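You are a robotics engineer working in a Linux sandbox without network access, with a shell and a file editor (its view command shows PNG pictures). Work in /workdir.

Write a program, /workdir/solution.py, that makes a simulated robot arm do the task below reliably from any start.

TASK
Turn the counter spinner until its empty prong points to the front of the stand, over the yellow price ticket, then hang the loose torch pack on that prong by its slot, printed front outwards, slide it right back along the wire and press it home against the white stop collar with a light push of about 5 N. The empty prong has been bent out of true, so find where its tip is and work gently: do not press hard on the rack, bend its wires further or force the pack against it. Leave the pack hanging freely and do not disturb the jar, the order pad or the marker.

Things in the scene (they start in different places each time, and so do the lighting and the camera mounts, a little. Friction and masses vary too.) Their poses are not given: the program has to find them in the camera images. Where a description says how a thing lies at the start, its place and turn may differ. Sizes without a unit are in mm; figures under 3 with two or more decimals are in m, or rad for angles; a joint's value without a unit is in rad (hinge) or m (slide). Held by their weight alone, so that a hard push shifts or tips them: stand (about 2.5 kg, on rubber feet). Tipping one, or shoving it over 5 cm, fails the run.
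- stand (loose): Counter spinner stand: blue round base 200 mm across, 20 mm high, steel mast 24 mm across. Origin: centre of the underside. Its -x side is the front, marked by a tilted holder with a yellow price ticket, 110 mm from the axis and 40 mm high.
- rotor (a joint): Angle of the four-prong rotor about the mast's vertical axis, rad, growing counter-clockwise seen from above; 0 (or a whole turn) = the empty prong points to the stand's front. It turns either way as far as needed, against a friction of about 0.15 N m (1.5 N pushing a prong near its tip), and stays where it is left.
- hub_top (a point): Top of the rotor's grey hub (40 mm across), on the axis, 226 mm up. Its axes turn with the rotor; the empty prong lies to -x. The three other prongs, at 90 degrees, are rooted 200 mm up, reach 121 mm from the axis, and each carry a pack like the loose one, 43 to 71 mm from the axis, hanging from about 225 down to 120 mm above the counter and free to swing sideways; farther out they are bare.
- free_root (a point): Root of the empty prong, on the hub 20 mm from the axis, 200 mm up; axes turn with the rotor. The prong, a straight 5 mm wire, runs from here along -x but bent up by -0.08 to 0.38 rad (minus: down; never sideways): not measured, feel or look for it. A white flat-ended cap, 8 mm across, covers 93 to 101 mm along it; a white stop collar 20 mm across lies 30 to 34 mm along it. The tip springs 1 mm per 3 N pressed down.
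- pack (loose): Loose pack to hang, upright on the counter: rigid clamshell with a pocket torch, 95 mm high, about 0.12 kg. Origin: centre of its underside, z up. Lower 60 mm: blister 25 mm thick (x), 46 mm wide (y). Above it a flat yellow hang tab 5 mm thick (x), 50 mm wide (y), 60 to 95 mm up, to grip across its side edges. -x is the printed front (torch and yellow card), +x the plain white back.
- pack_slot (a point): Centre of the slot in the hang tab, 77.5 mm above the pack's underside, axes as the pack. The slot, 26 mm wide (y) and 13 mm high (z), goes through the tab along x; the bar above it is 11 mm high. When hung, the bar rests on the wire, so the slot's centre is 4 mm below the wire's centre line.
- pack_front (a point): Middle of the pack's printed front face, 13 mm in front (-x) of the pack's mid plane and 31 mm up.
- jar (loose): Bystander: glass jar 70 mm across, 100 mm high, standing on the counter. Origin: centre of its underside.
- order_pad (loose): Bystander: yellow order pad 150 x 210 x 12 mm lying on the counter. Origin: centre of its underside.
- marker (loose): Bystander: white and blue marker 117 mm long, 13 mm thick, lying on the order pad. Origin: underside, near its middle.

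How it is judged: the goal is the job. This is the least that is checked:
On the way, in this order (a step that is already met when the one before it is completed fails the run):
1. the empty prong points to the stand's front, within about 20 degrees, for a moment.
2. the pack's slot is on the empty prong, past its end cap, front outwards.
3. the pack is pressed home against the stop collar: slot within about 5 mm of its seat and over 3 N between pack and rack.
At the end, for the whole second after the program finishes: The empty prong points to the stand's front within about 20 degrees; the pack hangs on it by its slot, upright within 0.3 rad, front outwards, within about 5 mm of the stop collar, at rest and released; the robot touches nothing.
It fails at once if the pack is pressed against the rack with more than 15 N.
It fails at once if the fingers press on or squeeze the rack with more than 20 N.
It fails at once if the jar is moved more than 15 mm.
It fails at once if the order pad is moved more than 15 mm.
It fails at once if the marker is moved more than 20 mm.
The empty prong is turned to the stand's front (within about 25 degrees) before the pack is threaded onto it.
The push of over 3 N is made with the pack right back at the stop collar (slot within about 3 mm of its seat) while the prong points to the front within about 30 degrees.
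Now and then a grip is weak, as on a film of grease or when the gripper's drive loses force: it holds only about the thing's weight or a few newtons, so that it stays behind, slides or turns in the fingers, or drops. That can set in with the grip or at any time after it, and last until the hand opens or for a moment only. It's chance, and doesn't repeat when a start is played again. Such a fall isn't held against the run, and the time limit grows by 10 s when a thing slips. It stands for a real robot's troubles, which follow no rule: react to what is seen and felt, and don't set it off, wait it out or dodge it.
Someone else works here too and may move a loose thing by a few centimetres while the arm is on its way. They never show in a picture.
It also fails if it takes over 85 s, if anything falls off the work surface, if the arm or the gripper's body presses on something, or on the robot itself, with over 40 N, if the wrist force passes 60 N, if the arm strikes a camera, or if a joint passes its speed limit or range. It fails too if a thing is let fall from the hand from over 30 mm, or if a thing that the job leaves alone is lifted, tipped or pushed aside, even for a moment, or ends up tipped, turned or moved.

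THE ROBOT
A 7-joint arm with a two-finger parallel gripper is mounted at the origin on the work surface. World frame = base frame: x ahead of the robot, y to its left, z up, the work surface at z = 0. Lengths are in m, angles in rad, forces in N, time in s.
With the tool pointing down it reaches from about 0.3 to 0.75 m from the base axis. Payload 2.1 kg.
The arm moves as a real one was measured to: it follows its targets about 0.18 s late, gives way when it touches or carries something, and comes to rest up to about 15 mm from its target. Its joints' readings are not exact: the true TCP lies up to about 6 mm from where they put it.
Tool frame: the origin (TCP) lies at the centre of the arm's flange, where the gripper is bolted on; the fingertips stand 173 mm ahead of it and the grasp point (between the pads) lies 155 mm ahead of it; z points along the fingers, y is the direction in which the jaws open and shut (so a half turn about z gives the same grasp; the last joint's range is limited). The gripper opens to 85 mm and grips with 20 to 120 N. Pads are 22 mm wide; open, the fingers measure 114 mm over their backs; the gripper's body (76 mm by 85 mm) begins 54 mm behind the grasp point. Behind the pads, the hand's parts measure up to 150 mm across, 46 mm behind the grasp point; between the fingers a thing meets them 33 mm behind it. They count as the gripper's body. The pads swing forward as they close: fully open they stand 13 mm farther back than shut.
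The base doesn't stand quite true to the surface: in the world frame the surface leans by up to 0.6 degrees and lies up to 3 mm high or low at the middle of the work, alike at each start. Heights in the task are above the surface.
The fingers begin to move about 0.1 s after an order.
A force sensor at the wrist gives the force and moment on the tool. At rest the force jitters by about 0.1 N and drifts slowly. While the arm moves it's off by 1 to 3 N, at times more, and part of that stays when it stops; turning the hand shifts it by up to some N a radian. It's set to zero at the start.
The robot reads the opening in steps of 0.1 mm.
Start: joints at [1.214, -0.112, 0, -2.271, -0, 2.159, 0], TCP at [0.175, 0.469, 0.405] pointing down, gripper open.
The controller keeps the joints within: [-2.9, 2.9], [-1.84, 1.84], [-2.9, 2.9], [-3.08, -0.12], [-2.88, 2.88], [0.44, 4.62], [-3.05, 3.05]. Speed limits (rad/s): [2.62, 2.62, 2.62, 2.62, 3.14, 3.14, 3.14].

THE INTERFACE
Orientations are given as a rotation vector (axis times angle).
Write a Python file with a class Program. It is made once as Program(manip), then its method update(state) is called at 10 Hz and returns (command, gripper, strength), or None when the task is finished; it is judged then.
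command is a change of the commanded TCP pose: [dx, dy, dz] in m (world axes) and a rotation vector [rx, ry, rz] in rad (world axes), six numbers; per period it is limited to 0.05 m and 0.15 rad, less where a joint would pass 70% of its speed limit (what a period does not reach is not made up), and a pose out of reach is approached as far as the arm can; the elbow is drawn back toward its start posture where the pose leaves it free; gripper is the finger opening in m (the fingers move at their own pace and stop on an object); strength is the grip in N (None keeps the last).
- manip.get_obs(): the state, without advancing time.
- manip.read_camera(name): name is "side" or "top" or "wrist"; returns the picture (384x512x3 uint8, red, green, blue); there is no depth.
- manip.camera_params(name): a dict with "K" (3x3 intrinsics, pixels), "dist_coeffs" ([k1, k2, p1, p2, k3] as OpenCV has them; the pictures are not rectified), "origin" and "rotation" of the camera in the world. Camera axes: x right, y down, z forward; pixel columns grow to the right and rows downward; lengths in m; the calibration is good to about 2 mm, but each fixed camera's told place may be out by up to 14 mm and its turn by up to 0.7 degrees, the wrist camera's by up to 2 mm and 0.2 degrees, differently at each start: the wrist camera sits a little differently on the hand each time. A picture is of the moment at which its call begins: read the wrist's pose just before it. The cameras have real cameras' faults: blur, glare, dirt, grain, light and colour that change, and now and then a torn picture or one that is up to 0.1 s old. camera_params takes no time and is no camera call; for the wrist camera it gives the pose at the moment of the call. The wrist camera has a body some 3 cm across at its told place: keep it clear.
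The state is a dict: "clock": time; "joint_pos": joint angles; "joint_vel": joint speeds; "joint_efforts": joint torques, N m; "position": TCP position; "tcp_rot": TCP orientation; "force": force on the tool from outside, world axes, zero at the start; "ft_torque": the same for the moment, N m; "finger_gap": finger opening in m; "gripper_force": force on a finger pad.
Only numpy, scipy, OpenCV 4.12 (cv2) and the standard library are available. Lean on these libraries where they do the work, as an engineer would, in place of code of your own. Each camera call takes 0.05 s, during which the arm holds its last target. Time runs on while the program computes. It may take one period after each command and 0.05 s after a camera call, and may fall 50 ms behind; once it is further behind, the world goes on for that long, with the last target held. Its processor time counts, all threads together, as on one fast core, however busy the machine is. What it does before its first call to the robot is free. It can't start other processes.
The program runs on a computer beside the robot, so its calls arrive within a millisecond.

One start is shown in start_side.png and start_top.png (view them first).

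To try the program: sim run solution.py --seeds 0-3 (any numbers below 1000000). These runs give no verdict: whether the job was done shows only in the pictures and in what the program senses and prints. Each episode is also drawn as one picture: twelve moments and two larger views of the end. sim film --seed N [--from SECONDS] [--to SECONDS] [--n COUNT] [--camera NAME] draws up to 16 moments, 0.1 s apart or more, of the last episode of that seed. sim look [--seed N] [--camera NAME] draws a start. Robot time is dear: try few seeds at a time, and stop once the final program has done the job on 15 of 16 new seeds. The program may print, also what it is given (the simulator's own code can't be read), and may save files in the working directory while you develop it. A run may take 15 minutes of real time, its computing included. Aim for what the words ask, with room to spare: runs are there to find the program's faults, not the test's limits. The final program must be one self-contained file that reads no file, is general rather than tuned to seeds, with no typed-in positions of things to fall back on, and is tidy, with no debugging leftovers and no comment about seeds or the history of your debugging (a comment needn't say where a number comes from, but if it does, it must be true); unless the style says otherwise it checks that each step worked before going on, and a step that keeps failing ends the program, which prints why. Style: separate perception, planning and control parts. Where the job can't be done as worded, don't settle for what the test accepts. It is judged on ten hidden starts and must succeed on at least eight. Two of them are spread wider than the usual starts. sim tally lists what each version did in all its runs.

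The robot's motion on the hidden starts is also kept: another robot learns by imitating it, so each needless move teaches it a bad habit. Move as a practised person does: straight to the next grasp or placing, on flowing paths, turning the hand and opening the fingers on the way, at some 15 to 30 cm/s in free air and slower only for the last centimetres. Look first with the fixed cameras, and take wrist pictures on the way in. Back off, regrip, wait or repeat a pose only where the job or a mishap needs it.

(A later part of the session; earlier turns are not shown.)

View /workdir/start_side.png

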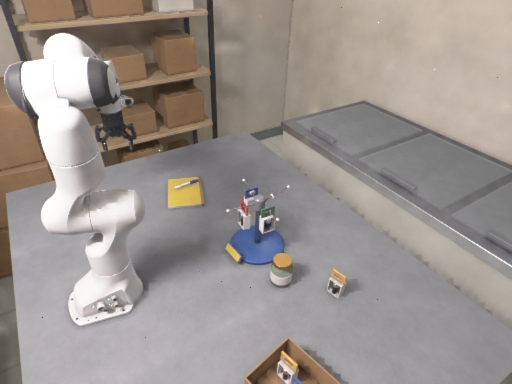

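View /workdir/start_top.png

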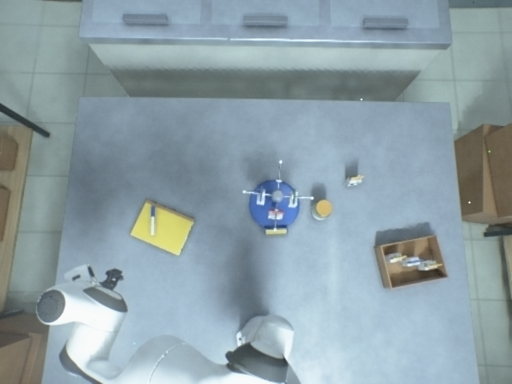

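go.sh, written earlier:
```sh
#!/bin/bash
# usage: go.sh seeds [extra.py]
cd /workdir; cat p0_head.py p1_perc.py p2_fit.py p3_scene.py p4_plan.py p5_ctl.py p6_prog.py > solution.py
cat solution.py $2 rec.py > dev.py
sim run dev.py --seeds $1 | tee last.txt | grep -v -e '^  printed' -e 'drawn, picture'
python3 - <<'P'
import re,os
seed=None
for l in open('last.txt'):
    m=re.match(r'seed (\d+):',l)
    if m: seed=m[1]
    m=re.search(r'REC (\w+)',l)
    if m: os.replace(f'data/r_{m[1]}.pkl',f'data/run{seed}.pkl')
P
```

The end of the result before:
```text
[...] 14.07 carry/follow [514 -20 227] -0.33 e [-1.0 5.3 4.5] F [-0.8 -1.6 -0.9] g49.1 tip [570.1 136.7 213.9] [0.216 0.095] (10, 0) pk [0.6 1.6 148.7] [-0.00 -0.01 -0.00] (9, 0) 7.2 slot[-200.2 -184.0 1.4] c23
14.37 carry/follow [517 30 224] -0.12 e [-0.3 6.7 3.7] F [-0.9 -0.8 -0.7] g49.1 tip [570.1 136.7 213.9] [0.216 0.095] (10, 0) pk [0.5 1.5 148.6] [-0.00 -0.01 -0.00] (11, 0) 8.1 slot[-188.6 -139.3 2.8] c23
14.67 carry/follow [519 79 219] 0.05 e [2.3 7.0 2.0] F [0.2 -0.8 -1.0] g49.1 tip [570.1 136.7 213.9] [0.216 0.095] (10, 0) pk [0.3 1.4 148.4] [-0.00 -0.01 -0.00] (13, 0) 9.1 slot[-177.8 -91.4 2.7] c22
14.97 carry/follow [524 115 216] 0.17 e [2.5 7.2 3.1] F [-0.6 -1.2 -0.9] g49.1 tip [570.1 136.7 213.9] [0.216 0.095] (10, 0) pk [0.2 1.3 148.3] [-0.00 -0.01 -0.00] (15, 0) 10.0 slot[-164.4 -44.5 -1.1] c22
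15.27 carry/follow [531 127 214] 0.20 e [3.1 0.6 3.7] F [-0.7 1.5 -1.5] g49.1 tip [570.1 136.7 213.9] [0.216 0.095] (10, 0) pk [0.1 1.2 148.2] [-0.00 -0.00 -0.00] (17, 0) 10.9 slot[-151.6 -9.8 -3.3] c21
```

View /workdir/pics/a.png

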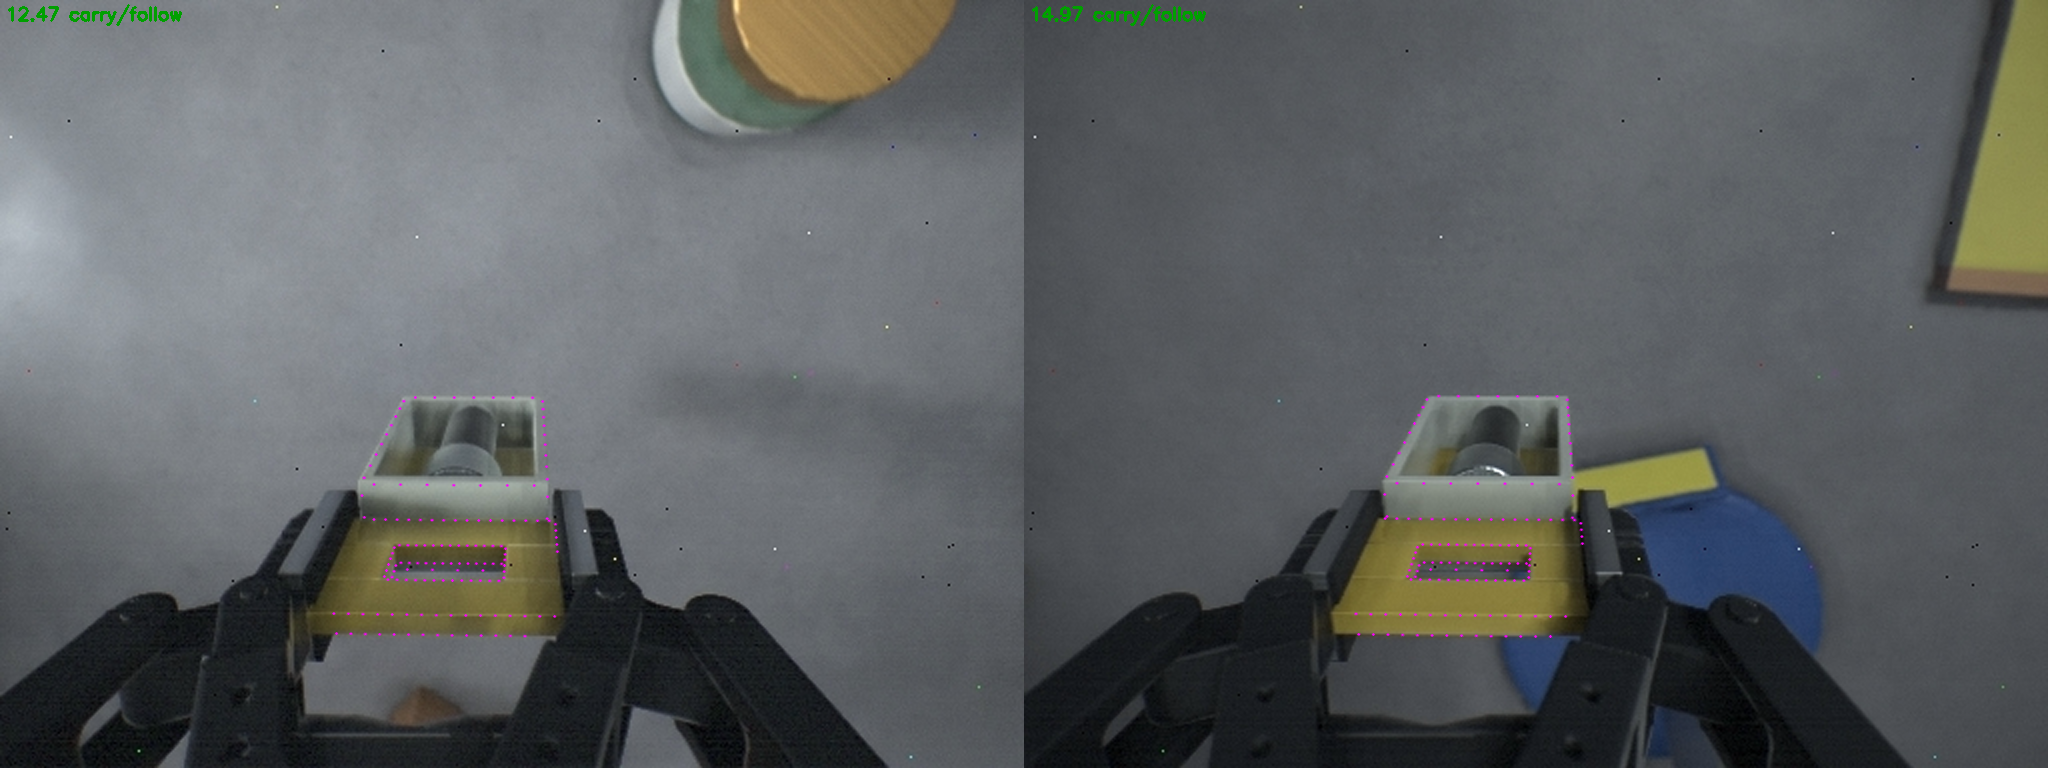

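```bash
cd /workdir; python3 - <<'E'
s=open('p5_ctl.py').read()
s=s.replace('''        if np.linalg.norm(velocity[:3]) < 0.05 and not self.touching:
''','''        if np.linalg.norm(velocity[:3]) > 0.1:
            self.trim = 0.8 * self.trim
        elif np.linalg.norm(velocity[:3]) < 0.05 and not self.touching:
''')
s=s.replace("np.tanh(inverse @ drive / 0.014)","np.tanh(inverse @ drive / 0.014) + self.load * J[2]").replace("self.error, self.touching = np.zeros(6), False","self.error, self.touching, self.load = np.zeros(6), False, 0.0")
s=s.replace("            arm.speed = min(cap, arm.speed","            cap = min(cap, max(end_speed, 0.015) + 4 * (end - here))\n            arm.speed = min(cap, arm.speed")
open('p5_ctl.py','w').write(s)
s=open('p4_plan.py').read()
s=s.replace("max(rack.bend - 0.13, min(rack.bend, 0.035))","max(rack.bend - 0.16, 0.12 * rack.bend)")
s=s.replace('''def viewing_pose''','''def regrasp_pose(pack, near_yaw):
    """The hand astride the tab of a hanging pack."""
    side = np.sign(pack.R[:, 0] @ heading(near_yaw))
    return carrying_pose(pack, Frame(np.diag([side, -side, -1.0]), GRASP_DEPTH * EZ), near_yaw)


def viewing_pose''')
open('p4_plan.py','w').write(s)
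s=open('p3_scene.py').read()
s=s.replace("track.search_area([0.001] * 3 + [0.005, 0.02, 0.01]","track.search_area([0.002] * 3 + [0.005, 0.02, 0.01]")
open('p3_scene.py','w').write(s)
s=open('p6_prog.py').read()
s=s.replace('''        arm.opening = width
''','''        arm.opening, arm.load = width, 0.0
''').replace('''        self.grasp = None

    def slippage''','''        self.grasp, self.arm.load = None, PACK_WEIGHT

    def slippage''').replace("BUMP = 8.0 ","PACK_WEIGHT = 1.2               # N\nBUMP = 8.0 ")
a=s.index("    def slippage");b=s.index("    def slot_on_prong")
s=s[:a]+'''    def check_grip(self, most_shift=0.005):
        """A pack that has only crept a little is carried on, as its place is measured anew."""
        track = self.scene.pack_track
        if self.arm.gap < TAB_WIDTH - 0.006 or track.misses > 4:
            raise Mishap("the pack has left the fingers")
        if not track.fixes:
            return
        if self.grasp is None:
            self.grasp = track.state
        change = track.state - self.grasp
        self.grasp = self.grasp + np.r_[limit(change[:3], 0.0003), limit(change[3:], 0.003)]
        off_centre = np.linalg.norm(track.state[:3] - GRASP_DEPTH * EZ)
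        if (np.linalg.norm(change[:3]) > most_shift or np.linalg.norm(change[3:]) > 0.15
                or off_centre > 0.011):
            raise Mishap("the pack slips in the fingers")

'''+s[b:]
s=s.replace("self.threaded = along < CAP_START - 0.003","self.threaded = along < PRONG_LENGTH - 0.004")
a=s.index("    def press_home");b=s.index("    # ---- mishaps")
s=s[:a]+'''    def press_home(self):
        """Slide back with the pack riding lightly on the wire, and push it on to the collar."""
        scene, arm = self.scene, self.arm
        rack, held = scene.rack, scene.pack
        now = tool_frame(arm.pose) @ held
        first, _, first_drop = -rack.prong.inv()(now.p)
        first_lean = (rack.frame.inv() @ now).R[0, 2]
        length, zero, give, steady, deadline = first, arm.force, np.zeros(2), 0, arm.clock + 8
        while steady < 3:
            self.observe(scene.watch_held_pack, *([] if arm.touching else [scene.watch_rack]))
            self.check_grip(0.003)
            if not arm.touching:
                rack, held = scene.rack, scene.pack
            along = self.slot_on_prong()[0]
            force = (arm.force - zero) @ rack.prong.R
            push, at_collar = -force[0], along < SEAT + 0.006
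            if along < SEAT - 0.007 or arm.clock > deadline:
                raise Mishap("the collar is not felt")
            if not at_collar and push < 2:
                zero = zero - 0.3 * push * rack.prong.R[:, 0]
            arm.touching = arm.touching or (at_collar and push > 1.5)
            steady = steady + 1 if push > PRESS - 0.4 else 0

            speed = 0.003 * (PRESS + 0.2 - push) + 2.5 * max(0, length - SEAT - 0.004) * (push < 2.5)
            length -= arm.period * min(speed, 0.05)
            share = np.clip((first - length) / np.array([0.015, 0.035]), 0, 1)
            excess = force[1:] - np.clip(force[1:], [-1.5, 0.6 * share[0] - 0.3], [1.5, 1.5])
            give = limit(give + 0.003 * arm.period * excess, 0.003)
            drop = first_drop + share[0] * (HANG_DROP + 0.0005 - first_drop) - give[1]
            lean = first_lean + share[1] * (pressing_lean(rack) - first_lean)
            arm.steer(carrying_pose(on_wire(rack, length, drop, lean, give[0]), held, arm.pose[3]), 0.06)
            yield
        if along > SEAT + 0.003:
            raise Mishap("the pack sticks short of the collar")
        print(f"Pressed home with {push:.1f} N, {1000 * (along - SEAT):+.1f} mm from the seat.")
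        relaxed = hand_pose(arm.tool, arm.pose[3])
        for _ in range(2):
            self.observe()
            arm.steer(relaxed, 0.04)
            yield

    def release(self):
        scene = self.scene
        yield from self.let_go_on_wire()
        pack = scene.pack
        along, _, above = scene.rack.prong.inv()(pack.p) * [-1, 1, 1]
        if along > SEAT + 0.004 or abs(above + HANG_DROP) > 0.005 or pack.R[2, 2] < np.cos(0.25):
            raise Mishap("the pack does not hang properly at the collar")

    def let_go_on_wire(self):
        """Open, rise clear and watch the pack until it hangs still."""
        scene, arm = self.scene, self.arm
        yield from self.open_hand(AJAR)
        if scene.in_hand:
            slot = arm.tool(scene.pack.p)
            scene.expect_pack(Frame(on_wire(scene.rack, 0, lean=0.0).R, slot), None, 100.0)
        away = arm.pose.copy()
        away[2] = max(away[2], scene.pack.p[2] + 0.065)
        plumb_lines = []

        def watch():
            scene.watch_rack()
            scene.watch_hung_pack()
            if not scene.pack_track.misses:
                plumb_lines.append(scene.pack.R[:, 2])

        def still():
            return len(plumb_lines) >= 4 and np.ptp(plumb_lines[-4:], axis=0).max() < 0.018

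        yield from self.move((away, BRISK), watchers=[watch])
        yield from self.pause(3.0, watch, until=still)
        if scene.pack_track.fixes < 2:
            self.threaded = False
            raise Mishap("the pack is not on the wire")
        if -scene.rack.prong.inv()(scene.pack.p)[0] < COLLAR_BACK - 0.002:
            raise Failure("the pack hangs behind the collar, which its slot cannot pass")

'''+s[b:]
s=s.replace('''            if scene.in_hand or not scene.pack_track.sure:
                yield from self.let_go_on_wire()
            return
''','''            yield from self.let_go_on_wire()
            return
''')
s=s.replace('''    def put_down''','''    def regrip_on_wire(self):
        scene, arm = self.scene, self.arm
        yaw = arm.pose[3]

        def plan():
            grasp = regrasp_pose(scene.pack, yaw)
            return [(backed_off(grasp, 0.045), BRISK), (grasp, SLOW)]

        yield from self.follow(plan, scene.watch_rack, scene.watch_hung_pack)
        yield from self.arrive(scene.watch_hung_pack)
        yield from self.hold()
        yield from self.pause(0.6, scene.watch_held_pack, until=lambda: scene.pack_track.fixes > 2)

    def put_down''')
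s=s.replace('''                if self.threaded:
                    yield from self.regrip_on_wire()
                else:
                    if abs(wrap(scene.front - scene.rack.yaw)) > 1.5 * FRONT_TOLERANCE:
                        yield from self.turn_rotor()
''','''                if self.rotor_error() > 1.5 * FRONT_TOLERANCE:
                    yield from self.turn_rotor()
                if self.threaded:
                    yield from self.regrip_on_wire()
                else:
''').replace("abs(wrap(scene.front - scene.rack.yaw))","self.rotor_error()").replace('''    def slot_on_prong''','''    def rotor_error(self):
        return abs(wrap(self.scene.front - self.scene.rack.yaw))

    def slot_on_prong''')
s=s.replace('''            raise Mishap("the pack does not hang properly at the collar")
''','''            raise Mishap("the pack does not hang properly at the collar")
        if self.rotor_error() > 1.5 * FRONT_TOLERANCE:
            raise Mishap("the empty prong has left the front")
''')
s=s.replace('''        scene, arm = self.scene, self.arm
        arm.opening = 0.0
        for _ in range(3):''','''        self.arm.opening = 0.0
        for _ in range(3):''').replace('''        scene, arm = self.scene, self.arm
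        yaw = arm.pose[3]

        def plan():
            grasp = regrasp_pose(scene.pack, yaw)
            return [(backed''','''        scene, arm = self.scene, self.arm
        yaw, arm.opening = self.hanging_yaw, AJAR

        def plan():
            grasp = regrasp_pose(scene.pack, yaw)
            return [(np.r_[grasp[:2], arm_height, grasp[3:]], FAST), (backed''').replace('''        yaw, arm.opening = self.hanging_yaw, AJAR
''','''        yaw = min((hanging_yaw(scene.rack, side, arm.pose[3]) for side in (True, False)),
                  key=lambda option: option[1])[0]
        height, arm.opening = arm.pose[2], AJAR
''').replace("arm_height","height")
open('p6_prog.py','w').write(s)
E
cat > summ.py <<'E'
exec(open('dbg.py').read())
for s in sys.argv[1:]:
    log,pics=load(s);ph=lambda k:[l for l in log if l['phase'].startswith(k)]
    def slot(l): return Rack(l['rack']).prong.inv()(toolof(l['st'])(l['pack'][:3]))
    tip=lambda l:Rack(l['rack']).prong(-.101*EX)
    th,pr=ph('thread'),ph('press');L=log[-1]
    if not th or not pr: print(s,'incomplete');continue
    ent=min(th,key=lambda l:abs(slot(l)[0]+.102));ride=[slot(l)[2] for l in pr if -.06<slot(l)[0]<-.041]
    print(s,'T',fmt([ph(k)[-1]['st']['clock'] for k in ('turn','pick','carry','thread','press')]+[L['st']['clock']],1),'yaw %.2f'%ent['pose'][3],'rotor-front %.2f bend %.2f'%(wrap(L['rack'][5]-L['front']),L['rack'][6]),'entry',fmt(slot(ent)[1:]),'dtip',fmt(tip(ent)-tip(pr[-1])),'ride %.1f'%(1000*np.mean(ride or [0])),'press',fmt(slot(pr[-3])),'end',fmt(Rack(L['rack']).prong.inv()(L['pack'][:3])),fmt(L['pack'][3:],1,2),'held',fmt(ent['pack'][:3]),'q7 %.2f'%max(abs(l['st']['joint_pos'][6]) for l in log),'cpu %.0f'%(1000*max(l['cpu'] for l in log[1:])))
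E
./go.sh 10-13; python3 summ.py 10 11 12 13; python3 ends.py 10 11 12 13
```

View /workdir/pics/b.png

```text
seed 10: ran (21.19 s, 0.19 s of it while the program computed)
  peaks (forces smoothed over 0.04 s; joint_speed as a share of its limit): {'wrist_N': 5.58, 'joint_speed': 0.31}
    Pressed home with 5.2 N, -0.3 mm from the seat.
    Done: the pack hangs at the collar.
    REC 6b991e t=19.8
seed 11: ran (19.7 s, 0.2 s of it while the program computed)
  peaks (forces smoothed over 0.04 s; joint_speed as a share of its limit): {'wrist_N': 5.36, 'joint_speed': 0.33}
    Pressed home with 5.4 N, -0.8 mm from the seat.
    Done: the pack hangs at the collar.
    REC 643425 t=18.3
seed 12: ran (24.03 s, 0.23 s of it while the program computed)
  peaks (forces smoothed over 0.04 s; joint_speed as a share of its limit): {'wrist_N': 5.26, 'joint_speed': 0.45}
    Pressed home with 4.8 N, -0.5 mm from the seat.
    Done: the pack hangs at the collar.
    REC 96347f t=22.6
seed 13: ran (6.76 s, 1.21 s of it while the program computed)
  peaks (forces smoothed over 0.04 s; joint_speed as a share of its limit): {'wrist_N': 19.39, 'joint_speed': 0.19}; upsets: ['stand was moved 32 mm at 2.4 s']
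    At 3.0 s: the hand met something.
    At 3.9 s: the hand met something.
    At 4.2 s: the hand met something.
    At 4.4 s: the hand met something.
    At 4.7 s: the hand met something.
    At 4.9 s: the hand met something.
    At 5.2 s: the hand met something.
    At 5.5 s: the hand met something.
    Stopped: too many mishaps, the last: the hand met something.
    REC d974ed t=3.7
4 run
10 T [6.9 9.5 12.7 14.2 16.8 19.8] yaw -0.21 rotor-front -0.04 bend -0.03 entry [0.2 -0.2] dtip [1.7 -1.1 -1.0] ride -4.4 press [-36.2 0.9 -4.5] end [-37.1 0.6 -2.3] [-0.03 -0.01 -0.01] held [-0.3 1.1 150.1] q7 0.78 cpu 50
11 T [4.8 8.2 13.0 14.5 17.0 18.3] yaw 2.84 rotor-front -0.11 bend 0.33 entry [-0.2 0.5] dtip [-0.3 -1.3 0.6] ride -4.2 press [-35.7 0.1 -5.1] end [-35.3 0.3 -4.9] [0.02 0.10 0.00] held [0.0 -0.6 148.9] q7 2.65 cpu 51
12 T [5.9 9.3 13.7 15.2 18.3 22.6] yaw -0.18 rotor-front -0.04 bend 0.01 entry [-0.9 -0.9] dtip [1.3 -1.8 -0.9] ride -4.4 press [-36.0 2.0 -4.4] end [-36.9 3.3 -3.8] [-0.04 0.01 0.01] held [-0.5 -0.0 150.1] q7 2.53 cpu 53
13 incomplete
```

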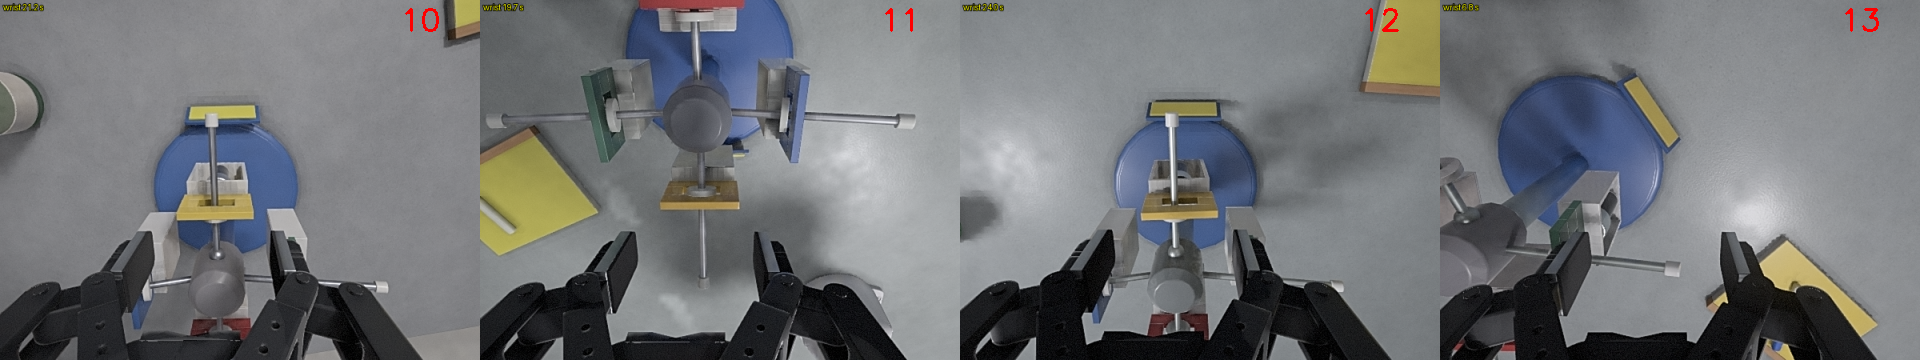

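```bash
cd /workdir && cat p0_head.py p3_scene.py p4_plan.py
```

```bash
cd /workdir && cat p5_ctl.py; cat go.sh rec.py show.py
```

```bash
cd /workdir && cat p6_prog.py
```

```text
"""Turn the spinner's empty prong to the front and hang the loose torch pack on it.

Perception  colour stencils find things roughly; wire-frame models fitted to the edges
            in the wrist pictures, fused over many pictures, find them exactly.
Planning    hand poses and routes, computed afresh from the latest estimates.
Control     a route follower and a servo that cancels the arm's joint friction.
Program     the steps of the job, each checked before the next begins.
"""
from collections import namedtuple

import cv2
import numpy as np
from scipy.spatial.transform import Rotation

cv2.setNumThreads(1)

# ======================================================================================
# Dimensions (m, rad) and small geometry helpers
# ======================================================================================

EX, EY, EZ = np.eye(3)

PRONG_HEIGHT = 0.200
HUB_RADIUS = 0.020
PRONG_LENGTH = 0.101            # lengths along a prong count from its root
CAP_START = 0.093
COLLAR_BACK, COLLAR_FACE = 0.030, 0.034
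SEAT = 0.0365                   # where the slot's centre is when the pack is home
WIRE_RADIUS = 0.0025
PRONG_REACH = HUB_RADIUS + PRONG_LENGTH
BENDS = (0.15, 0.235, 0.093, 0.138)  # mid-range for the empty prong; the loaded ones as measured
HANG_DROP = 0.004               # slot centre below the wire's centre line when hung

SLOT_HEIGHT = 0.0775            # the pack's frame used here has its origin in the slot
BLISTER = ((-0.0125, -0.023, -SLOT_HEIGHT), (0.0125, 0.023, -0.0175))
TAB = ((-0.0025, -0.025, -0.0175), (0.0025, 0.025, 0.0175))
SLOT = ((-0.0025, -0.013, -0.0065), (0.0025, 0.013, 0.0065))
TAB_BARS = (((-0.0025, -0.025, 0.0065), TAB[1]), (TAB[0], (0.0025, 0.025, -0.0065)),
            (TAB[0], (0.0025, -0.013, 0.0175)), ((-0.0025, 0.013, -0.0175), TAB[1]))
TAB_WIDTH = 0.050

GRASP_DEPTH = 0.152             # flange to the pads' centre with the jaws on the tab


class Frame(namedtuple("Frame", "R p")):
    """A rigid transform."""

    def __call__(self, points):
        return np.asarray(points) @ self.R.T + self.p

    def __matmul__(self, other):
        return Frame(self.R @ other.R, self(other.p))

    def inv(self):
        return Frame(self.R.T, -self.R.T @ self.p)


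WORLD = Frame(np.eye(3), np.zeros(3))


def turn(rotvec):
    return cv2.Rodrigues(np.asarray(rotvec, float))[0]


def rotvec_of(R):
    return Rotation.from_matrix(R).as_rotvec()


def wrap(angle):
    return (angle + np.pi) % (2 * np.pi) - np.pi


def heading(angle):
    return np.array([np.cos(angle), np.sin(angle), 0.0])


def bearing(vector):
    return np.arctan2(vector[1], vector[0])


def unit(v):
    return v / (np.linalg.norm(v, axis=-1, keepdims=True) + 1e-12)


def limit(v, length):
    return v * min(1.0, length / (np.linalg.norm(v) + 1e-12))


def lattice(*axes):
    """All combinations of the values given for each coordinate, one to a row."""
    return np.stack(np.meshgrid(*axes, indexing="ij"), -1).reshape(-1, len(axes)).astype(float)


def span(reach, step):
    n = round(reach / step)
    return np.arange(-n, n + 1) * step


LINKS = ((0, 0.333, 0), (0, 0, -1), (0, 0.316, 1), (0.0825, 0, 1), (-0.0825, 0.384, -1),
         (0, 0, 1), (0.088, 0.107, 1))      # modified DH: a, d, twist in quarter turns
JOINT_RANGE = ((-2.9, 2.9), (-1.84, 1.84), (-2.9, 2.9), (-3.08, -0.12), (-2.88, 2.88),
               (0.44, 4.62), (-3.05, 3.05))


def link_frames(joints):
    frames = [WORLD]
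    for (a, d, twist), angle in zip(LINKS, joints):
        frames.append(frames[-1] @ Frame(turn(twist * np.pi / 2 * EX), a * EX)
                      @ Frame(turn(angle * EZ), d * EZ))
    return frames[1:]


def jacobian(joints):
    frames = link_frames(joints)
    axes, origins = np.array([f.R[:, 2] for f in frames]), np.array([f.p for f in frames])
    return np.hstack([np.cross(axes, origins[-1] - origins), axes]).T


# ======================================================================================
# Perception: what is known about the scene
# ======================================================================================

class Track:
    """A Kalman filter over edge fits. Fits that contradict it build a rival estimate, which
    takes over when two pictures in a row agree: the thing has then moved."""

    def __init__(self, state, sigma, jump):
        """sigma is the doubt about the first state, jump how far the thing may suddenly move."""
        self.state, self.jump = np.array(state, float), jump
        self.covariance = np.diag(np.square(sigma))
        self.fixes, self.misses, self.rival = 0, 0, None

    @property
    def sure(self):
        return self.fixes >= 2 and self.rival is None

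    def drift(self, sigma):
        self.covariance = self.covariance + np.diag(np.square(sigma))

    def search_area(self, least, most):
        """The covariance to search in: its own, widened and capped by these spreads."""
        wide = self.covariance + np.diag(np.square(least))
        return np.linalg.inv(np.linalg.inv(wide) + np.diag(np.square(most) ** -1.0))

    def absorb(self, fix, noise):
        """Take in a fit, the less the more surprising it is. False if it is too surprising."""
        information = fix.information * 4.0 * min(1.0, 30 / (fix.count * fix.support))
        weight = information @ np.linalg.inv(np.eye(len(noise))
                                             + (noise + self.covariance) @ information)
        change = fix.state - self.state
        surprise = change @ weight @ change
        if surprise > 30:
            return False
        gain = self.covariance @ weight / (1 + (surprise / 14) ** 3)
        self.state = self.state + gain @ change
        covariance = self.covariance - gain @ self.covariance
        self.covariance = (covariance + covariance.T) / 2
        self.fixes, self.misses, self.rival = self.fixes + 1, 0, None
        return True

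    def add(self, fix, noise):
        """Returns whether the estimate now agrees with this picture."""
        if fix is not None and self.absorb(fix, noise):
            return True
        self.misses += 1
        if fix is not None:
            if self.rival is None or not self.rival.absorb(fix, noise):
                self.rival = Track(self.state, self.jump, self.jump)
                self.rival.covariance += self.covariance
                self.rival.absorb(fix, noise)
            if self.rival.sure:
                self.state, self.covariance = self.rival.state, self.rival.covariance
                self.fixes, self.misses, self.rival = self.rival.fixes, 0, None
        return not self.misses


def best_fix(fixes, least_support):
    """The best supported fit, or None. A fit with few edge points needs more support."""
    def merit(fix):
        return fix.support - 4.0 / fix.count

    return max((f for f in fixes if f and merit(f) > least_support), key=merit, default=None)


def front_evidence(view, pack):
    """Above zero if the pack's -x face is its front: the front is patterned, the back plain."""
    towards = unit(pack.inv()(view.eye) + 0.045 * EZ)[0]
    face = pack(lattice(np.sign(towards) * 0.0125, np.linspace(-0.019, 0.019, 17),
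                        np.linspace(-0.070, -0.028, 8)))
    if abs(towards) < 0.2 or not view.sees(face).all():
        return 0.0
    shade = np.log(view.cue(LIGHT, face).reshape(17, 8) + 0.05)
    pattern = np.median(np.abs(shade[2:] - shade[:-2]))
    return -towards * np.clip((pattern - 0.052) / 0.03, -1, 1)


def tab_is_yellow(view, pack):
    points = pack(TAB_FACE)
    points = points[view.sees(points)]
    return len(points) >= 6 and np.mean(view.cue(YELLOW, points) > 0.1) > 0.6


HALF_TURN = Frame(turn(np.pi * EZ), np.zeros(3))


class Scene:
    """Takes the pictures and keeps the estimates of the rack, the jar and the pack."""

    def __init__(self, manip):
        self.manip = manip
        self.view = self.tool = self.clock = self.blur = self.top_view = None
        self.rack_track = self.fronts = self.jar = None
        self.rack_seen = -np.inf
        self.pack_track = self.attitude = self.rest = None
        self.in_hand, self.facing = False, 0.0

    # ---- estimates

    @property
    def rack(self):
        return Rack(self.rack_track.state)

    @property
    def front(self):
        return self.fronts[0] + np.median(wrap(np.array(self.fronts[-5:]) - self.fronts[0]))

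    @property
    def stand(self):
        return StandSighting(self.rack.centre * [1, 1, 0], self.front, self.rack.yaw)

    @property
    def pack(self):
        """The pack's frame, front along -x: in the tool's frame while held, else the world's."""
        frame = Pack(self.pack_track.state, self.attitude).local
        return frame if self.facing >= 0 else frame @ HALF_TURN

    def expect_rotor(self, yaw):
        track = self.rack_track
        track.state[Rack.YAW] += wrap(yaw - track.state[Rack.YAW])
        track.drift(Rack.spread(0.001, 0, 0.08, 0.03, 0, 0))
        track.fixes, track.rival = 0, None

    def expect_pack(self, frame, rest, facing):
        """Start a new estimate of a pack on the counter, or with no rest, on the wire."""
        self.in_hand, self.rest, self.attitude, self.facing = False, rest, frame.R, facing
        height, lean = (0.004, 0.01) if rest is UPRIGHT else (0.008, 0.15)
        self.pack_track = Track([*frame.p, 0, 0, 0], [0.02, 0.02, height, lean, lean, 0.3],
                                [0.04, 0.04, height, lean, lean, 0.5])

    def expect_in_hand(self, tool):
        """Start a new estimate of the pack, which the jaws have just centred."""
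        held = tool.inv() @ self.pack
        self.in_hand, self.attitude, self.facing = True, held.R, min(abs(self.facing), 3.0)
        self.pack_track = Track([*held.p * [1, 0, 1], 0, 0, 0],
                                [0.002, 0.0015, 0.002, 0.02, 0.03, 0.05],
                                [0.01, 0.002, 0.015, 0.05, 0.3, 0.1])

    # ---- fixed cameras

    def fixed_views(self):
        return [View(self.manip.read_camera(name), self.manip.camera_params(name))
                for name in ("top", "side")]

    def survey(self):
        """Find the stand, the jar and the pack. Returns the name of what is missing, if any."""
        views = self.fixed_views()
        stand = find_stand(views)
        if stand is None:
            return "stand"
        self.top_view, self.fronts, self.jar = views[0], [stand.front], find_jar(views)
        self.rack_track = Track([*stand.centre[:2], PRONG_HEIGHT, 0, 0, stand.rotor, *BENDS, 0, 0],
                                Rack.spread([0.014, 0.014, 0.004], 0.004, 0.1, 0.14, 0.01, 0),
                                Rack.spread([0.04, 0.04, 0.002], 0.002, 0.4, 0.03, 0, 0))
        for view in views:
            ignore_ticket(view, stand)
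        score, pack = find_pack(views)
        if score < 0.1:
            return "pack"
        near = [*pack.p[:2], bearing(pack.R[:, 0])] + lattice(span(0.012, 0.002),
                                                              span(0.012, 0.002), 0.0)
        places = [best_match(view, pack_stencil(UPRIGHT), near)[0] for view in views]
        facing = sum(front_evidence(v, place_pack(UPRIGHT, p)) for v, p in zip(views, places))
        self.expect_pack(pack, UPRIGHT, facing / 2)
        return None

    def search_fixed(self):
        """A place on the counter where a fixed camera may be showing the pack, or None."""
        found = []
        for view in self.fixed_views():
            self.ignore_other_yellow(view, 0.02)
            found += [find_pack([view], rest) for rest in (UPRIGHT, ON_FACE)]
        found = [(score, pack.p) for score, pack in found
                 if score > 0.2 and cluttered(self.top_view, pack.p * [1, 1, 0]) < 0.4]
        return max(found, key=lambda f: f[0])[1] if found else None

    def ignore_other_yellow(self, view, margin):
        ignore_ticket(view, self.stand)
        if self.jar is not None:
            ignore_lid(view, self.jar, 0.035 + margin)

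    # ---- wrist camera

    def snapshot(self):
        """Take a wrist picture. The arm's small errors change as it moves, so estimates of
        things in the world grow less certain."""
        state, params = self.manip.get_obs(), self.manip.camera_params("wrist")
        tool = Frame(turn(state["tcp_rot"]), np.asarray(state["position"]))
        view = View(self.manip.read_camera("wrist"), params, hand_solids(tool, state["finger_gap"]))
        self.blur = 0.012 * jacobian(state["joint_pos"]) @ state["joint_vel"]
        if self.tool is not None:
            moved = np.linalg.norm(tool.p - self.tool.p)
            turned = np.linalg.norm(rotvec_of(tool.R @ self.tool.R.T))
            sigma = 0.001 * np.sqrt(moved / 0.1 + 2 * turned)
            self.rack_track.drift(Rack.spread(sigma, sigma, 3 * sigma, 2 * sigma, 0, 0))
            if not self.in_hand:
                self.pack_track.drift([sigma] * 5 + [10 * sigma])
        self.view, self.tool, self.clock = view, tool, state["clock"]

    def noise(self, sigma, place):
        """Errors common to all edges of one picture, with the doubt about its moment added."""
        smear = self.blur + np.r_[np.cross(self.blur[3:], place - self.tool.p), 0, 0, 0]
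        noise = np.diag(np.square(sigma))
        noise[:6, :6] += np.outer(smear, smear)
        return noise

    def watch_turning_rack(self):
        self.rack_track.drift(Rack.spread(0, 0, 0.03, 0, 0, 0))
        self.watch_rack()

    def watch_rack(self):
        view, track = self.view, self.rack_track
        solids = pack_solids(self.tool @ self.pack) if self.in_hand else []
        area = track.search_area(Rack.spread(0.002, 0.002, 0.015, 0.025, 0.005, 0.00013),
                                 Rack.spread(0.007, 0.01, 0.1, 0.2, 0.03, 0.001))
        fixes = [fit_edges(view, Rack, track.state, area, solids)]
        guess = None if track.sure and best_fix(fixes, 0.55) else self.rack_by_colour()
        if guess is not None:
            if np.linalg.norm(guess[:2] - track.state[:2]) > 0.012:
                fixes = [best_fix(fixes, 0.55)]
            area = area + np.diag(Rack.spread([0.003, 0.003, 0], 0, 0.03, 0.03, 0, 0) ** 2)
            fixes.append(fit_edges(view, Rack, guess, area, solids))
        elif not track.fixes:
            return
        noise = self.noise(Rack.spread(0.0004, 0.004, 0.004, 0.008, 0.008, 0.00025), track.state[:3])
        if any(fixes) and track.add(best_fix(fixes, 0.42), noise):
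            self.rack_seen = self.clock
            self.watch_ticket(solids)

    def rack_by_colour(self):
        """The rack's state moved to where the picture shows its base and tabs, or None."""
        view, state = self.view, self.rack_track.state.copy()
        place = np.array([state[0], state[1], 0.0])
        if view.sees(place + ring(0.1, 0.02, 16)).mean() < 0.4:
            return None
        for reach, step in ((0.07, 0.01), (0.01, 0.002)):
            near = place + lattice(span(reach, step), span(reach, step), 0.0)
< truncated lines 357-421 >
...t)
            if score < 0.12:
                continue
            lean = 0.01 if rest is UPRIGHT else 0.12
            for twist in (0.0, np.pi):
                attitude = turn(twist * EZ) @ rough.R
                fix = self.fit_pack(np.r_[rough.p, 0, 0, 0], [0.005] * 3 + [lean, lean, 0.15],
                                    attitude)
                if fix and fix.support > best_support:
                    best, best_support = (Pack(fix.state, attitude).frame, rest), fix.support
        if best:
            self.expect_pack(*best, facing=0.0)
        return best is not None

    def watch_hung_pack(self):
        track, prong = self.pack_track, self.rack.prong
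        track.drift([0.0005] * 3 + [0.03] * 3)
        sigma = [0.004, 0.004, 0.002, 0.06, 0.08, 0.12]
        fixes = [self.fit_pack(track.state, sigma, self.attitude)]
        if not best_fix(fixes, 0.5):
            fixes += [self.fit_pack(np.r_[prong([-length, 0, -HANG_DROP]), 0, 0, 0], sigma,
                                    self.attitude) for length in np.linspace(SEAT, CAP_START, 6)]
        self.note_pack(best_fix(fixes, 0.38), self.noise([0.0004] * 3 + [0.01] * 3, prong.p))

    def watch_held_pack(self):
        view, track = self.view, self.pack_track
        track.drift([0.0001] * 3 + [0.001, 0.002, 0.001])

        def fit(area):
            fix = fit_edges(view, lambda state: Pack(state, self.attitude, self.tool),
                            track.state, area)
            seen = fix and tab_is_yellow(view, Pack(fix.state, self.attitude, self.tool).frame)
            return fix if seen else None

        fixes = [fit(track.search_area([0.002] * 3 + [0.005, 0.02, 0.01], [0.01] * 3 + [0.3] * 3))]
        if track.misses or not best_fix(fixes, 0.5):
            fixes.append(fit(np.diag(np.square([0.004, 0.001, 0.008, 0.02, 0.15, 0.04]))))
        self.note_pack(best_fix(fixes, 0.36), np.diag(np.square([0.0003] * 3 + [0.005] * 3)),
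                       self.tool)


# ======================================================================================
# Planning
# ======================================================================================
# A hand pose is (x, y, z, yaw, pitch, roll): the point between the pads, and the hand's turn
# from pointing straight down. A route is a list of (hand pose, speed on the way to it).

FAST, BRISK, SWEEP, SLOW = 0.28, 0.18, 0.14, 0.08
OPEN, AJAR = 0.070, 0.064       # finger openings for picking up and for letting go
WRIST_RANGE = 2.96
OVER_RACK = 0.285               # the hand's height when it crosses the rack
CAMERA_OFFSET = 0.084           # the wrist camera stands this far along the tool's -x
PUSH_RADIUS, PUSH_HEIGHT = 0.096, 0.215
PUSH_GIVE = 0.005               # how far the arm stays behind as it pushes the rotor
STANDOFF = PRONG_LENGTH + 0.014  # where on the wire's line the threading starts


def tool_frame(pose):
    R = Rotation.from_euler("ZYX", pose[3:] + [0, 0, np.pi]).as_matrix()
    return Frame(R, pose[:3] - GRASP_DEPTH * R[:, 2])


def hand_pose(tool, near_yaw):
    """The pose of a tool frame, with its yaw taken within half a turn of near_yaw."""
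    yaw, pitch, roll = Rotation.from_matrix(tool.R).as_euler("ZYX")
    return np.r_[tool(GRASP_DEPTH * EZ), near_yaw + wrap(yaw - near_yaw), pitch, wrap(roll - np.pi)]


def downward(point, yaw, height=None):
    return np.array([point[0], point[1], point[2] if height is None else height, yaw, 0, 0])


def wrist_excess(point, yaw):
    """How far a yaw at this place lies beyond the last joint's range (signed)."""
    wrist = yaw - bearing(point)
    return wrist - np.clip(wrist, -WRIST_RANGE, WRIST_RANGE)


def keep_off(point, rack, radius):
    """The point, moved straight out from the rack's axis to at least this radius."""
    out = (point - rack.centre) * [1, 1, 0]
    return point + unit(out) * max(0.0, radius - np.linalg.norm(out))


def clearance(poses, gap, rack, jar):
    """The least distance of the hand, in any of these poses, from the rack, jar and counter.

    Everything is modelled as balls (x, y, z, radius). The fingertips may go near the counter.
    """
    hand = [(0, side * y, z, r) for side in (-1, 1) for y, z, r in (
        (gap / 2 + 0.006, 0.160, 0.011), (gap / 2 + 0.012, 0.130, 0.016), (0.052, 0.095, 0.022))]
    hand = np.array(hand + [(0, 0, 0.070, 0.044), (0, 0, 0.020, 0.045), (0, 0, -0.040, 0.055),
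                            (0, 0, -0.110, 0.065), (-0.055, 0, 0.020, 0.025),
                            (-CAMERA_OFFSET, -0.014, 0.030, 0.022)])
    foot = rack.centre * [1, 1, 0]
    groups = [(prong(lattice(-np.linspace(0, PRONG_LENGTH, 8), 0.0, 0.0)), 0.005)
              for prong in [rack.prong] + rack.loaded]
    groups += [(prong(-SEAT * EX) - lattice(0.0, 0.0, (0.01, 0.06)), 0.032) for prong in rack.loaded]
    groups += [(foot + lattice(0.0, 0.0, np.linspace(0.02, 0.21, 9)), 0.02),
               (foot + ring(0.088, 0.008, 32), 0.012)]
    if jar is not None:
        groups += [(jar + ring(0.022, z, 8), 0.014) for z in (0.03, 0.06, 0.088)]
    things = np.vstack([points for points, _ in groups])
    radii = np.concatenate([np.full(len(points), radius) for points, radius in groups])
    balls = np.array([tool_frame(pose)(hand[:, :3]) for pose in poses])
    gaps = np.linalg.norm(balls[:, :, None] - things, axis=-1) - radii - hand[:, 3:]
    return min(gaps.min(), (balls[:, 6:, 2] - hand[6:, 3]).min())


def reachable(pose):
    """Whether the arm can take this pose with its elbow up and its joints within range."""
    goal, azimuth = tool_frame(pose), bearing(pose)
    joints = np.array([azimuth, 0.2, 0.0, -2.0, 0.0, 2.2, azimuth - pose[3]])
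    for _ in range(14):
        tool = link_frames(joints)[-1]
        error = np.r_[goal.p - tool.p, rotvec_of(goal.R @ tool.R.T)]
        step = np.linalg.lstsq(np.delete(jacobian(joints), 2, 1), error, rcond=0.01)[0]
        joints = joints + np.insert(limit(step, 0.6), 2, 0.0)
    low, high = np.array(JOINT_RANGE).T
    return np.linalg.norm(error) < 0.003 and np.all((joints > low + 0.12) & (joints < high - 0.12))


def turning_route(rack, amount, front, sense):
    """Put the shut fingers down behind a loaded prong and push it round to the stand's side.

    The prong is the one whose way leads past the near side of the stand. Returns the route
    to the end of the push, and the one from there up and clear.
    """
    last = front + np.pi + sense * np.pi / 2
    yaws = front + (np.array([1.0, -0.2, -0.4]) if sense > 0 else np.full(3, 1.0))
    skew = last - yaws[1]
    finger = 0.011 * abs(np.sin(skew)) + 0.012 * abs(np.cos(skew)) + WIRE_RADIUS
    entry = last - amount - sense * 0.5
    end = last - sense * (finger - PUSH_GIVE) / PUSH_RADIUS
    low = PUSH_HEIGHT + rack.centre[2] - PRONG_HEIGHT + (0.005 if sense > 0 else 0.0)

    def at(angle, yaw, height):
        return downward(rack.centre + PUSH_RADIUS * heading(angle), yaw, height)

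    approach = [(at(entry, yaws[0], OVER_RACK + 0.01), FAST)]
    sweep = [(at(entry + share * (end - entry), yaws[0] + share * (yaws[1] - yaws[0]), low), SWEEP)
             for share in np.linspace(0.0, 1.0, 11)]
    leave = [(at(end - sense * 0.1, yaws[1], low + 0.02), SWEEP),
             (at(end - sense * 0.1, yaws[2], OVER_RACK), BRISK)]
    return approach + sweep, leave


def hanging_yaw(rack, camera_in_front, from_yaw):
    """The hand's yaw for threading, and the cost of getting it from from_yaw."""
    place = rack.prong(-0.07 * EX)
    base = rack.yaw + (0.0 if camera_in_front else np.pi)
    yaws = bearing(place) + wrap(base - bearing(place)) + np.array([-2, 0, 2]) * np.pi
    costs = [abs(yaw - from_yaw) + 25 * abs(wrist_excess(place, yaw)) for yaw in yaws]
    return yaws[np.argmin(costs)], min(costs)


def picking_yaw(pack, rack, jar, from_yaw):
    """Of the two grasps across the tab, the one with less turning and a clear wrist camera."""
    options = []
    for camera_in_front in (True, False):
        yaw = bearing(pack.R[:, 0]) + (0.0 if camera_in_front else np.pi)
        yaw = bearing(pack.p) + wrap(yaw - bearing(pack.p))
        room = clearance([downward(pack.p + z * EZ, yaw) for z in (0.0, 0.03)], OPEN, rack, jar)
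        cost = (abs(yaw - from_yaw) + hanging_yaw(rack, camera_in_front, yaw)[1]
                + 60 * abs(wrist_excess(pack.p, yaw + np.sign(yaw) * 0.1))
                + 400 * max(0.0, 0.035 - room))
        options.append((cost, yaw))
    return min(options)[1]


def crossing(start, end, rack):
    """A pose between two others that keeps the hand high for as long as it is over the rack."""
    shares = np.linspace(0, 1, 21)
    line = start + shares[:, None] * (end - start)
    over = np.flatnonzero(np.linalg.norm((line[:, :3] - rack.centre)[:, :2], axis=1) < 0.19)
    if not len(over):
        return line[10]
    pose = line[over[-1]]
    pose[2] = max(pose[2], OVER_RACK - 0.01)
    return pose


def picking_route(start, pack, rack, near_yaw):
    """Off the rack at a safe height, then down astride the tab."""
    yaw = near_yaw + wrap(2 * (bearing(pack.R[:, 0]) - near_yaw)) / 2
    yaw -= wrist_excess(pack.p, yaw)
    above = downward(keep_off(pack.p, rack, 0.215), yaw, pack.p[2] + 0.10)
    return [(crossing(start, above, rack), FAST), (above, FAST),
            (downward(pack.p + 0.04 * EZ, yaw), BRISK), (downward(pack.p, yaw), SLOW)]


def on_wire(rack, length, drop=0.0, lean=None, aside=0.0):
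    """The pack's frame this far along the empty prong and this far below its centre line.

    It leans from upright by the given angle, or else is square to the wire.
    """
    tilt = 0.0 if lean is None else lean - rack.bend
    return rack.prong @ Frame(turn(tilt * EY), np.array([-length, aside, -drop]))


def pressing_lean(rack):
    """As near to the way the pack will hang as still lets its tab lie flat on the collar."""
    return max(rack.bend - 0.16, 0.12 * rack.bend)


def carrying_pose(target, held, near_yaw):
    """The hand pose that puts the held pack on a target, as far as the last joint allows."""
    pose = hand_pose(target @ held.inv(), near_yaw)
    excess = wrist_excess(tool_frame(pose).p, pose[3])
    return hand_pose(Frame(turn(-excess * EZ) @ target.R, target.p) @ held.inv(), near_yaw)


def carrying_route(start, rack, held, near_yaw):
    """Lift the pack over the jar's height, go round the rack and line up with the wire."""
    end = carrying_pose(on_wire(rack, STANDOFF), held, near_yaw)
    lined_up = carrying_pose(on_wire(rack, STANDOFF + 0.035), held, near_yaw)
    lifted = downward(keep_off(start[:3], rack, 0.215), start[3], max(start[2], 0.205))
    lifted[3] += np.clip(0.3 * (end[3] - start[3]), -0.6, 0.6)
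    to_go = wrap(bearing(lifted[:3] - rack.centre) - rack.yaw - np.pi)
    route = [(start + [0, 0, 0.03, 0, 0, 0], BRISK), (lifted, FAST)]
    for share in (0.35, 0.7):
        pose = lifted + share * (lined_up - lifted)
        radius = 0.205 - 0.02 * share
        if np.linalg.norm((pose[:3] - rack.centre)[:2]) < radius:
            pose[:2] = (rack.centre - radius * heading(rack.yaw + to_go * (1 - share)))[:2]
        yaw = lifted[3] + 1.15 * share * (lined_up[3] - lifted[3])
        route.append((downward(pose, yaw - wrist_excess(pose, yaw), max(pose[2], end[2]) + 0.015),
                      FAST))
    return route + [(lined_up, BRISK), (end, 0.045)]


def regrasp_pose(pack, near_yaw):
    """The hand astride the tab of a hanging pack."""
    side = np.sign(pack.R[:, 0] @ heading(near_yaw))
    return carrying_pose(pack, Frame(np.diag([side, -side, -1.0]), GRASP_DEPTH * EZ), near_yaw)


def viewing_pose(place, yaw, rack):
    """A pose from which the wrist camera looks down on a place, above everything."""
    point = place + 0.03 * heading(yaw)
    return downward(point, yaw - wrist_excess(point, yaw), OVER_RACK)


def free_spots(near, rack, jar, top_view):
    """Places on the bare counter with room to regrasp the pack, nearest first."""
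    spots = lattice(np.arange(0.25, 0.7, 0.035), span(0.49, 0.035), 0.0)
    reach = np.linalg.norm(spots, axis=1)
    free = (reach > 0.38) & (reach < 0.62)
    for thing, room in ((rack.centre, 0.24), (jar, 0.16)):
        if thing is not None:
            free &= np.linalg.norm((spots - thing)[:, :2], axis=1) > room
    spots = spots[free][np.argsort(np.linalg.norm((spots[free] - near)[:, :2], axis=1))]
    return [spot for spot in spots[:60] if cluttered(top_view, spot) < 0.1]


def backed_off(pose, distance):
    return pose - np.r_[distance * tool_frame(pose).R[:, 2], 0, 0, 0]


def lying_grasp(pack, tilt, near_yaw):
    """A grasp across the blister of a lying pack, with the hand leaning towards the tab."""
    flat = abs(pack.R[2, 0]) > abs(pack.R[2, 1])
    jaws, long = pack.R[:, 1 if flat else 0], pack.R[:, 2]
    up = np.cross(jaws, long)
    up *= np.sign(up[2])
    point = pack(-0.0475 * EZ) + up * (0.0115 if flat else 0.019)
    fingers = -np.cos(tilt) * up - np.sin(tilt) * long
    x = np.cross(jaws, fingers)
    side = np.sign(np.cross(jaws, -EZ) @ heading(near_yaw))
    R = np.column_stack([side * x, side * jaws, fingers])
    return hand_pose(Frame(R, point - GRASP_DEPTH * fingers), near_yaw)


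def righting_plan(pack, rack, jar, spots, from_yaw):
    """How to stand a lying pack up: (tilt, grasp yaw, hand pose for setting it down), or None.

    The hand leans towards the tab to grasp, and as far the other way to set the pack down.
    Where there is no room for that, the pack is first laid down somewhere better.
    """
    def roomy(pose):
        way = [backed_off(pose, distance) for distance in (0.0, 0.035, 0.07)]
        return clearance(way, OPEN, rack, jar) > 0.004 and reachable(pose) and reachable(way[-1])

    yaws = bearing(pack.p) + wrap(bearing(pack.R[:, 2]) + np.array([0, np.pi]) - bearing(pack.p))
    for tilt in (0.78, 0.6, 0.95, 0.0, -0.4, -0.7):
        for yaw in sorted(yaws, key=lambda y: abs(y - from_yaw)):
            grasp = lying_grasp(pack, tilt, yaw)
            if not roomy(grasp):
                continue
            held = tool_frame(grasp).inv() @ pack
            rest = UPRIGHT if tilt > 0.5 else ON_FACE if abs(pack.R[2, 0]) > 0.7 else ON_EDGE
            options = []
            for spot in spots[:12:3]:
                for angle in ANGLES[::15]:
                    for face in (rest, rest @ HALF_TURN):
                        target = place_pack(face, spot + angle * EZ)
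                        pose = hand_pose(target @ held.inv(), grasp[3])
                        aim = abs(wrap(bearing(target.R[:, 2]) - bearing(spot) - np.pi))
                        if np.abs(pose[4:]).max() < 1.05 and (rest is UPRIGHT or aim < 1.2):
                            cost = abs(pose[3] - grasp[3]) + 6 * np.linalg.norm(spot - pack.p)
                            options.append((cost, pose))
            for _, pose in sorted(options, key=lambda option: option[0])[:20]:
                if roomy(pose):
                    return tilt, yaw, pose, rest
    return None
```

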